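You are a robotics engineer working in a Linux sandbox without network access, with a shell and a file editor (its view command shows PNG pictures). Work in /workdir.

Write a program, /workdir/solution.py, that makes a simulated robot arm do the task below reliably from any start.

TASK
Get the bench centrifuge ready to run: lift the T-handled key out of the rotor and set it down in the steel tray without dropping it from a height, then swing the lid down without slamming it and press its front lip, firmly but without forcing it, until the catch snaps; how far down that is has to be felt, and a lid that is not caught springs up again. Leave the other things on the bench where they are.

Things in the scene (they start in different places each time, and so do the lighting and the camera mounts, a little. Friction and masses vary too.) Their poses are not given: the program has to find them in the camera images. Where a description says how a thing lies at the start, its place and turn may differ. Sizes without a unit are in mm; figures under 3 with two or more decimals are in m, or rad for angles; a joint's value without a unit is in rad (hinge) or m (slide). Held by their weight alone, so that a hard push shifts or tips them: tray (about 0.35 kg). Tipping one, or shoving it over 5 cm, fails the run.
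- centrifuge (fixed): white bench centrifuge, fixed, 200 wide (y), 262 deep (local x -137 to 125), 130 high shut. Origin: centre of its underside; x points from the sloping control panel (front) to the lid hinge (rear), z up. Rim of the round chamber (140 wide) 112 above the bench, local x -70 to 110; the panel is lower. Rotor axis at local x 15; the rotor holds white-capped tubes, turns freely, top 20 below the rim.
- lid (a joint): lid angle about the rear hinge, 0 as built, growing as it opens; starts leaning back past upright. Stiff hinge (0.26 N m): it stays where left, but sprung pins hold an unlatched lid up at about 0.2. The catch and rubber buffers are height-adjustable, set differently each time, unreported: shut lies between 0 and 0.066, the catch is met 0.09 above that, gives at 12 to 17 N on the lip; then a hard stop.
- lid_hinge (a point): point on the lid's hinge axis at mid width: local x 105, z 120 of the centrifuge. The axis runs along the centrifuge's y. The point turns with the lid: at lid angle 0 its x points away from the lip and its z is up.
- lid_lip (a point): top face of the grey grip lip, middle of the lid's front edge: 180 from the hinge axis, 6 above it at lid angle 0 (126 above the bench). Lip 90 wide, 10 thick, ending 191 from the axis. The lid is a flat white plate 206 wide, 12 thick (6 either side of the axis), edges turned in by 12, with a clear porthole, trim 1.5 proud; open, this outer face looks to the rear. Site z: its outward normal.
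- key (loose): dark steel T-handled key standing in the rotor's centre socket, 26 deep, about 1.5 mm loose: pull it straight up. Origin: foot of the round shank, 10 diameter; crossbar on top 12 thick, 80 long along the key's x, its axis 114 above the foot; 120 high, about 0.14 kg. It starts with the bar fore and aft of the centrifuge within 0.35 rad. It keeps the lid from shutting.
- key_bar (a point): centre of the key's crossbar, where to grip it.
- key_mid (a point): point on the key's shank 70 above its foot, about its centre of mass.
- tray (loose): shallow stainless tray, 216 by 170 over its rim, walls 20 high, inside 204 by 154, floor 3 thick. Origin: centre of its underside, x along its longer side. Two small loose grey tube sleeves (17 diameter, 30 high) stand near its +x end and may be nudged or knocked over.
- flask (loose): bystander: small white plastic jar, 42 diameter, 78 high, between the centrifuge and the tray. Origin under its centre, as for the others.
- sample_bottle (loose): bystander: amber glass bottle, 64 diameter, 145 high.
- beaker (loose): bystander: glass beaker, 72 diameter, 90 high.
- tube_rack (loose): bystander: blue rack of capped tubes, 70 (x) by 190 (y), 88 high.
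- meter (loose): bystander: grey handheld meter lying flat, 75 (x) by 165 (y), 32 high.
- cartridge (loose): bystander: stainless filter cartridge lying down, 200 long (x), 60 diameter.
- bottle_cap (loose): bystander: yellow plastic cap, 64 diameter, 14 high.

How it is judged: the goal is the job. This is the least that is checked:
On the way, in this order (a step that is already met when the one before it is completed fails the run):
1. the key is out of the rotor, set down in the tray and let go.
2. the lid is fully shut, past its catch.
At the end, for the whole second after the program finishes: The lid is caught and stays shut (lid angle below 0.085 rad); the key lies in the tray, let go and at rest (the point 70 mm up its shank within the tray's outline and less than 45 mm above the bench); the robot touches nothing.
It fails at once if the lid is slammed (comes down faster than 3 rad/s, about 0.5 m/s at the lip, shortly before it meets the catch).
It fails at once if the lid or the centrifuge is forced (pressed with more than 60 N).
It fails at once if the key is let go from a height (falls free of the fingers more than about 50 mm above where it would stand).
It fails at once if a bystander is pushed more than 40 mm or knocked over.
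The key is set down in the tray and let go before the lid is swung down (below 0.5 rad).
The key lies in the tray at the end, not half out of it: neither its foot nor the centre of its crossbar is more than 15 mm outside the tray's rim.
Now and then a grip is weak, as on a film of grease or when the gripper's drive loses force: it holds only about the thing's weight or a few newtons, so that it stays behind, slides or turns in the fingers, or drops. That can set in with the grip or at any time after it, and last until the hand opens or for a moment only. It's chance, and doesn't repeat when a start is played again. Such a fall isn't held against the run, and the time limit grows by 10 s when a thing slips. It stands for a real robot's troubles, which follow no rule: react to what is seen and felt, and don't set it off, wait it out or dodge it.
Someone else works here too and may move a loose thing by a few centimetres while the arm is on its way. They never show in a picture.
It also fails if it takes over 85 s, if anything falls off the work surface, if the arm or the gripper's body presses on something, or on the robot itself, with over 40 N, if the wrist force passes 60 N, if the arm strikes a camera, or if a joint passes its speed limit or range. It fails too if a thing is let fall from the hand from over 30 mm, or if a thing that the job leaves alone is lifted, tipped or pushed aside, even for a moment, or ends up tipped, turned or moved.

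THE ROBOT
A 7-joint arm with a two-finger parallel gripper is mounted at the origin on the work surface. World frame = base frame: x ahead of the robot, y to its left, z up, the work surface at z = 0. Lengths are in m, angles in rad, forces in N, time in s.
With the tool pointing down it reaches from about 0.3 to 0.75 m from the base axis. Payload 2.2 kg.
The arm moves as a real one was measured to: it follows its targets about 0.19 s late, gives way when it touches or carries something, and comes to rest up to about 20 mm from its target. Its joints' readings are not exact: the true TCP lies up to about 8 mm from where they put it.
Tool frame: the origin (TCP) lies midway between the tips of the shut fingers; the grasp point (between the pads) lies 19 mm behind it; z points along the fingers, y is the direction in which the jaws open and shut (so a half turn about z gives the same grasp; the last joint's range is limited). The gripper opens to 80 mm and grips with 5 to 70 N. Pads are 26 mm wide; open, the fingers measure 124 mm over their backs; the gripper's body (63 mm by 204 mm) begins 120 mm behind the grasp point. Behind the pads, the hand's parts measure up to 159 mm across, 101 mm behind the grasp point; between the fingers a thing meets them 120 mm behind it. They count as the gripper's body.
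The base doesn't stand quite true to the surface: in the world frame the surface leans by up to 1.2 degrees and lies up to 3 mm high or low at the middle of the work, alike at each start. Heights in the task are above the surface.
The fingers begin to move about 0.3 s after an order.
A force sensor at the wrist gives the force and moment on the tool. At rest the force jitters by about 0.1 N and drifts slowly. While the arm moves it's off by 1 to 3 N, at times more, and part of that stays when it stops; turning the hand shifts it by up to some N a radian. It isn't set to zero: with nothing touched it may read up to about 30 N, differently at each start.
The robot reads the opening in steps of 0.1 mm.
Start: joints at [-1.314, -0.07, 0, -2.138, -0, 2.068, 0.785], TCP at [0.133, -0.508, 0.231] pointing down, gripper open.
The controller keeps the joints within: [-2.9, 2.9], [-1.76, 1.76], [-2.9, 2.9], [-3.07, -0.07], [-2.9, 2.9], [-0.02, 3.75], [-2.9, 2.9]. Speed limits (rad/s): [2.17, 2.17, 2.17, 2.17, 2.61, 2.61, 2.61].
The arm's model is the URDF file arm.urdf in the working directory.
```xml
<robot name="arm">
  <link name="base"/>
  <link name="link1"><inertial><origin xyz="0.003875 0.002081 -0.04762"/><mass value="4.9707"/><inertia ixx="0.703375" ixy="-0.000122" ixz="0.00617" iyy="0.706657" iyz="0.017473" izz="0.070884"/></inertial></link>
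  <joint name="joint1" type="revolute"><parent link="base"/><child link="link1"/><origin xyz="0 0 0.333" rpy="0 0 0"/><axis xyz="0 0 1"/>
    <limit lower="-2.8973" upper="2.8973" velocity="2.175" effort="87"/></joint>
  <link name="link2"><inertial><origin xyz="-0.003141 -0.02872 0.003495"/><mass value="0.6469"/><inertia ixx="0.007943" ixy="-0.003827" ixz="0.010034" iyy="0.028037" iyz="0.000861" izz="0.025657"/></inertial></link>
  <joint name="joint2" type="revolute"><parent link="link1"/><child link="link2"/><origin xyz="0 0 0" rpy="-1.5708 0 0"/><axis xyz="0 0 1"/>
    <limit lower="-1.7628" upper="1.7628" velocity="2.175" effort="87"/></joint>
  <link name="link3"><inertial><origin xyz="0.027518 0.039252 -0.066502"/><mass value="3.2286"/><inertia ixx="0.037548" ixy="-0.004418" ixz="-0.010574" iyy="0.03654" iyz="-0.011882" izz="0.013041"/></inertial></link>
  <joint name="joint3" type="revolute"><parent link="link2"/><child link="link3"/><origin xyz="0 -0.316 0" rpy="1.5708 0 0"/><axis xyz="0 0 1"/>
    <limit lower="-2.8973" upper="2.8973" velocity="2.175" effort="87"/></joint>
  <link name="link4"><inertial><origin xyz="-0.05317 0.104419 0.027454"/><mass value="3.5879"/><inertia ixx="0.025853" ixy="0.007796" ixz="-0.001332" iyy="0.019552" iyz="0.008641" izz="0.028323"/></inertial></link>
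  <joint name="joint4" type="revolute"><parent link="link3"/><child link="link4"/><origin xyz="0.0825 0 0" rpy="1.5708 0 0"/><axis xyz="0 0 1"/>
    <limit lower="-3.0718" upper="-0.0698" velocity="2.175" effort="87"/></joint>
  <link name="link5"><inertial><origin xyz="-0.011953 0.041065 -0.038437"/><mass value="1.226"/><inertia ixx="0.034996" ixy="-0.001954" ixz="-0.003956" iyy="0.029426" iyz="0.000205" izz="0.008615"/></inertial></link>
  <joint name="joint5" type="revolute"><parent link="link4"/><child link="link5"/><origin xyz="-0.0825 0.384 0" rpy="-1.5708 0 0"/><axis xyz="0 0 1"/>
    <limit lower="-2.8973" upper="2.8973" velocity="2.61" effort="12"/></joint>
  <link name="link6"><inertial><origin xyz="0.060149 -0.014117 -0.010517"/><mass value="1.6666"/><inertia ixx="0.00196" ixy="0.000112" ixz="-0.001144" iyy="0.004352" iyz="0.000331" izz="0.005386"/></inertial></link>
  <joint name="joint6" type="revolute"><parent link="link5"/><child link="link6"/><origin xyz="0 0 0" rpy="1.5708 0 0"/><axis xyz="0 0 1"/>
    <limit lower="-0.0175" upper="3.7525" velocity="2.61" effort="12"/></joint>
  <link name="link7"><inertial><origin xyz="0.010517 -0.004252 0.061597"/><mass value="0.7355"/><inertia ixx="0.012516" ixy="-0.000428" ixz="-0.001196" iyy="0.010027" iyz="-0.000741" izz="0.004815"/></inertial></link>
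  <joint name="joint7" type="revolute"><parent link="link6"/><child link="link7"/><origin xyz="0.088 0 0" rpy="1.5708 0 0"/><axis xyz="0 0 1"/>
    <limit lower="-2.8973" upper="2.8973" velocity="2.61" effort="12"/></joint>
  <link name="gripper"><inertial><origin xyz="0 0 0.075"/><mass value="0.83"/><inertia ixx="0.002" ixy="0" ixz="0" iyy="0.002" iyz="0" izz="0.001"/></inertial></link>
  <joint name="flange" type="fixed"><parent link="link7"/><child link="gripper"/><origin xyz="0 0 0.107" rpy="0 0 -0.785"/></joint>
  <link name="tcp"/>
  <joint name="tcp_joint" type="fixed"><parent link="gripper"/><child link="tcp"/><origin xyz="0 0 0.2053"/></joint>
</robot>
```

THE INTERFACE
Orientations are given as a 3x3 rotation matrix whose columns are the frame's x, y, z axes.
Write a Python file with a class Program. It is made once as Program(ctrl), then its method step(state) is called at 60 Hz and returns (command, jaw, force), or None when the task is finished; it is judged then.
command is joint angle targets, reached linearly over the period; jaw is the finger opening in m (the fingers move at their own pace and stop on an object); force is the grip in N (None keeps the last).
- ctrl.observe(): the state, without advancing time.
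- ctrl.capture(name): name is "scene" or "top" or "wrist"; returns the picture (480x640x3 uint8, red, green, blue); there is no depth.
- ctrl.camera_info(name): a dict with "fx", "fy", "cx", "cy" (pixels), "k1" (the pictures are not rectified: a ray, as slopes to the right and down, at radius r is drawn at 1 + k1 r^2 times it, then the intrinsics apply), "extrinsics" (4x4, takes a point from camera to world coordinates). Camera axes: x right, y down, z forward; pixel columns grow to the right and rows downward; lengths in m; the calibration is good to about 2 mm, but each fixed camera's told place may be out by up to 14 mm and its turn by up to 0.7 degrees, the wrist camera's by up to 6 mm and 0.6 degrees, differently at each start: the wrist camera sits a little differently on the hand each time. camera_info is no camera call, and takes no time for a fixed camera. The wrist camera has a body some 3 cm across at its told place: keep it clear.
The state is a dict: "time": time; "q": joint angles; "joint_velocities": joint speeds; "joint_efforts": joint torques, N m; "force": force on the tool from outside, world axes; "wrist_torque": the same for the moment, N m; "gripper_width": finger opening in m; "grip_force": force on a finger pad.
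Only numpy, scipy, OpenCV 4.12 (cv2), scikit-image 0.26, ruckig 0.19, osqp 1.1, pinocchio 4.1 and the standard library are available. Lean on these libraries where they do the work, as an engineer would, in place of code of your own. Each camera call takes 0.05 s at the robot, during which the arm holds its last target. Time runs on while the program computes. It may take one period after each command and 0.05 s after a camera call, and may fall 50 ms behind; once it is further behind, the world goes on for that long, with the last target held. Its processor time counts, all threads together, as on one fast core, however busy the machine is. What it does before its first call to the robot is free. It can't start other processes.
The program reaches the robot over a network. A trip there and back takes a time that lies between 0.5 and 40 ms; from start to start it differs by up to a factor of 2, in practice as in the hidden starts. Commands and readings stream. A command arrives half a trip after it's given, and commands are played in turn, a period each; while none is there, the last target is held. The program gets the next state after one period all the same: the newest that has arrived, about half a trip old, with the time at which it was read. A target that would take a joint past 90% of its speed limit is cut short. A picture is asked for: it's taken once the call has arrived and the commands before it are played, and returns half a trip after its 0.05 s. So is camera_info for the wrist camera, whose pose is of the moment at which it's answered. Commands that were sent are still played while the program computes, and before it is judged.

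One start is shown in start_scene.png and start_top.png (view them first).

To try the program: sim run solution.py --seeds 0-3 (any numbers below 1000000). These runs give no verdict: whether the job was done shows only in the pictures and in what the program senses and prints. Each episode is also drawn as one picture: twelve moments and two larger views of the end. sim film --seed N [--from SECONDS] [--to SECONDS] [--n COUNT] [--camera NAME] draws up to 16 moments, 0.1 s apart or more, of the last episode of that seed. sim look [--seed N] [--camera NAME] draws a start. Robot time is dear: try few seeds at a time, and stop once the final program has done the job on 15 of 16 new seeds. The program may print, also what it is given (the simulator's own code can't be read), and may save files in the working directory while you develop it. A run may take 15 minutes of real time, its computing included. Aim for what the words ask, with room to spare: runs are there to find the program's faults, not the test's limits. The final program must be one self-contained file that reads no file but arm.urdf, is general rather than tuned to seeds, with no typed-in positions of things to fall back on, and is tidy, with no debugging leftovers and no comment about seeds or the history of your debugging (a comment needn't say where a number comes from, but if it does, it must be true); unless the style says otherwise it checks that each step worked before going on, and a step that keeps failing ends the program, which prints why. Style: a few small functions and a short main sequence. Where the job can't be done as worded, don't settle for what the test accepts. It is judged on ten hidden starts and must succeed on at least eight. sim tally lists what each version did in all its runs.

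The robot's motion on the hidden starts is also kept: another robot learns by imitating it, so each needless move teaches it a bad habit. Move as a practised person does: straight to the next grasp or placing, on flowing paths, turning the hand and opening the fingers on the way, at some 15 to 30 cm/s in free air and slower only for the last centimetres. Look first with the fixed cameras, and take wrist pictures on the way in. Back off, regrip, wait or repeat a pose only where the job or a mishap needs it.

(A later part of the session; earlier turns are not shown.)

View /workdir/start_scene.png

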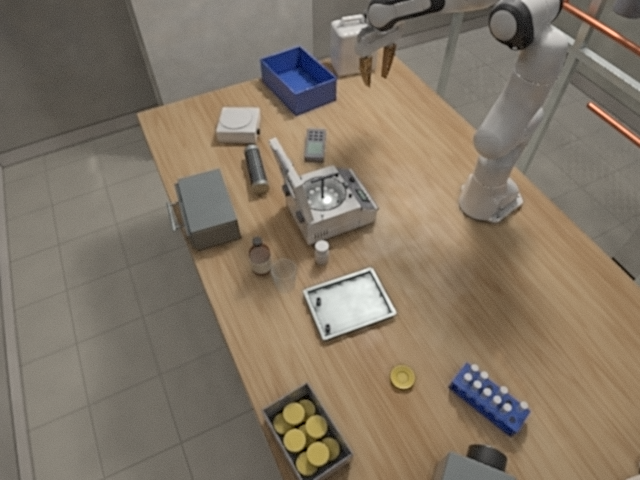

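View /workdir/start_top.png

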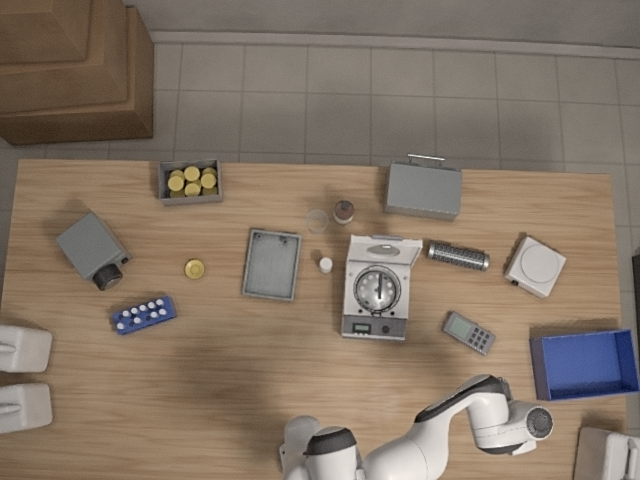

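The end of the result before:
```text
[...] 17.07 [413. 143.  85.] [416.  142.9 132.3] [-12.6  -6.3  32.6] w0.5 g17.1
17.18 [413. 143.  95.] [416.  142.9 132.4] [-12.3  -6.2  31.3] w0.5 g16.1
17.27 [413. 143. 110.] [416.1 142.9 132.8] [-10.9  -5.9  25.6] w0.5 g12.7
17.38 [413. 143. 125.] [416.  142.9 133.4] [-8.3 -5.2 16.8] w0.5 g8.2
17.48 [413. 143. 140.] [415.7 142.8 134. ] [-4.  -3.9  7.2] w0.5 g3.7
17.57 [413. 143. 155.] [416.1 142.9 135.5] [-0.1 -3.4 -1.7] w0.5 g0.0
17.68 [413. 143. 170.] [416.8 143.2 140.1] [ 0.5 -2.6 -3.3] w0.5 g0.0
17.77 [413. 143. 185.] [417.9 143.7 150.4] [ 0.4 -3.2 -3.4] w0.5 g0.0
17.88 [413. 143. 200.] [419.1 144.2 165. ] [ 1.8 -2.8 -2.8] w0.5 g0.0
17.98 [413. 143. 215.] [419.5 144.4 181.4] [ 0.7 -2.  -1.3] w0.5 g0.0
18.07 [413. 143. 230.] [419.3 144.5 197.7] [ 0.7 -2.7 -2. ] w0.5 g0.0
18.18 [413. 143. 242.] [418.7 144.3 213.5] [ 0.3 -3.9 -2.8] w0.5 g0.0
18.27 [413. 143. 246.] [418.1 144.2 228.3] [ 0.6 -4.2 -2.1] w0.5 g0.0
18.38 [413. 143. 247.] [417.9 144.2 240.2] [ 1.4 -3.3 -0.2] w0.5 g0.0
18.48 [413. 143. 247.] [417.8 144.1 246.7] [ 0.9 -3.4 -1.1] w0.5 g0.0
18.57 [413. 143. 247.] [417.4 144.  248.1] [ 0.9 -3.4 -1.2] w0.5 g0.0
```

```bash
cd /workdir; cat > id.py <<'E'
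from u import *
from scipy.signal import savgol_filter as sg
logs=[pickle.load(open(f,'rb'))[0] for f in ('d/e26779.pkl','d/e2052.pkl','d/r0.pkl')]
for fr in ('gripper','tcp'):
 for dl in (1,2,3,4):
  X=[];Y=[]
  for log in logs:
    for i in range(5,len(log)):
        st=log[i][0]
        if st['time']-log[i-5][0]['time']>.09: continue
        q,v=st['q'],st['joint_velocities'];e=log[i-dl][1]-q
        J=pin.computeFrameJacobian(m,dd,q,m.getFrameId(fr),pin.LOCAL_WORLD_ALIGNED);A=J[:3].T@J[:3];B=J[3:].T@J[3:]
        X.append(np.c_[np.diag(e),-np.diag(v),A@e,B@e,-A@v,-B@v,np.eye(7),J[2]]);Y.append(st['joint_efforts']-pin.computeGeneralizedGravity(m,dd,q))
  X=np.vstack(X);Y=np.hstack(Y);s=np.linalg.lstsq(X,Y)[0];print(fr,dl,(X@s-Y).std().round(3),s.round(1))
E
python3 id.py
```

View /workdir/pics/film_29_0.png

View /workdir/m.png

```text
gripper 1 0.757 [ 20.2  31.3  91.4   8.7  36.1  17.6   5.5   5.6   8.7  -3.    2.2   5.6   1.9   0.7 221.7   4.3  17.3   0.5   0.1   0.1   0.    0.3  -0.    0.2
   0.1   1.4]
gripper 2 0.624 [ 24.5  32.5  87.4  10.6  37.2  19.7   6.7   5.9   8.6   0.4   2.9   5.3   2.2   0.9 255.4   6.3  20.8   0.8   0.1   0.2   0.    0.2  -0.    0.2
   0.1   1.3]
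gripper 3 0.48 [ 30.3  33.1  82.3  12.6  37.7  21.9   8.1   6.2   8.3   3.6   3.5   4.9   2.3   1.1 296.1   8.2  24.7   1.1   0.1   0.3   0.1   0.1   0.    0.1
   0.    1.1]
gripper 4 0.344 [ 38.5  32.5  75.4  14.1  37.9  24.    9.6   6.6   7.7   6.4   4.1   4.4   2.4   1.3 344.4   9.8  28.9   1.2   0.1   0.3   0.1  -0.    0.    0.1
   0.    1. ]
tcp 1 0.857 [ 37.6  45.2  83.2   1.4  39.5  20.    5.6   8.7  10.3  -5.4   0.9   5.1   2.5   0.7 179.1   2.3  12.5   0.1   0.    0.5   0.   -0.2  -0.1  -0.1
   0.1   1.9]
tcp 2 0.757 [ 45.9  48.9  79.9   2.1  39.7  22.1   6.9   9.4  10.6  -2.6   1.3   4.7   2.7   0.9 204.3   3.5  15.1   0.3   0.    0.4   0.   -0.1  -0.1  -0.2
   0.1   1.5]
tcp 3 0.663 [ 56.8  52.5  75.9   2.8  39.1  24.    8.5  10.2  10.7  -0.1   1.7   4.2   2.7   1.1 234.    4.5  18.    0.4   0.    0.3   0.1  -0.1  -0.1  -0.2
   0.1   1. ]
tcp 4 0.598 [ 71.5  55.7  70.7   3.   37.8  25.7  10.3  11.2  10.6   2.    2.    3.6   2.6   1.3 268.1   5.   21.    0.5   0.1   0.2   0.1  -0.   -0.1  -0.2
   0.1   0.5]
```

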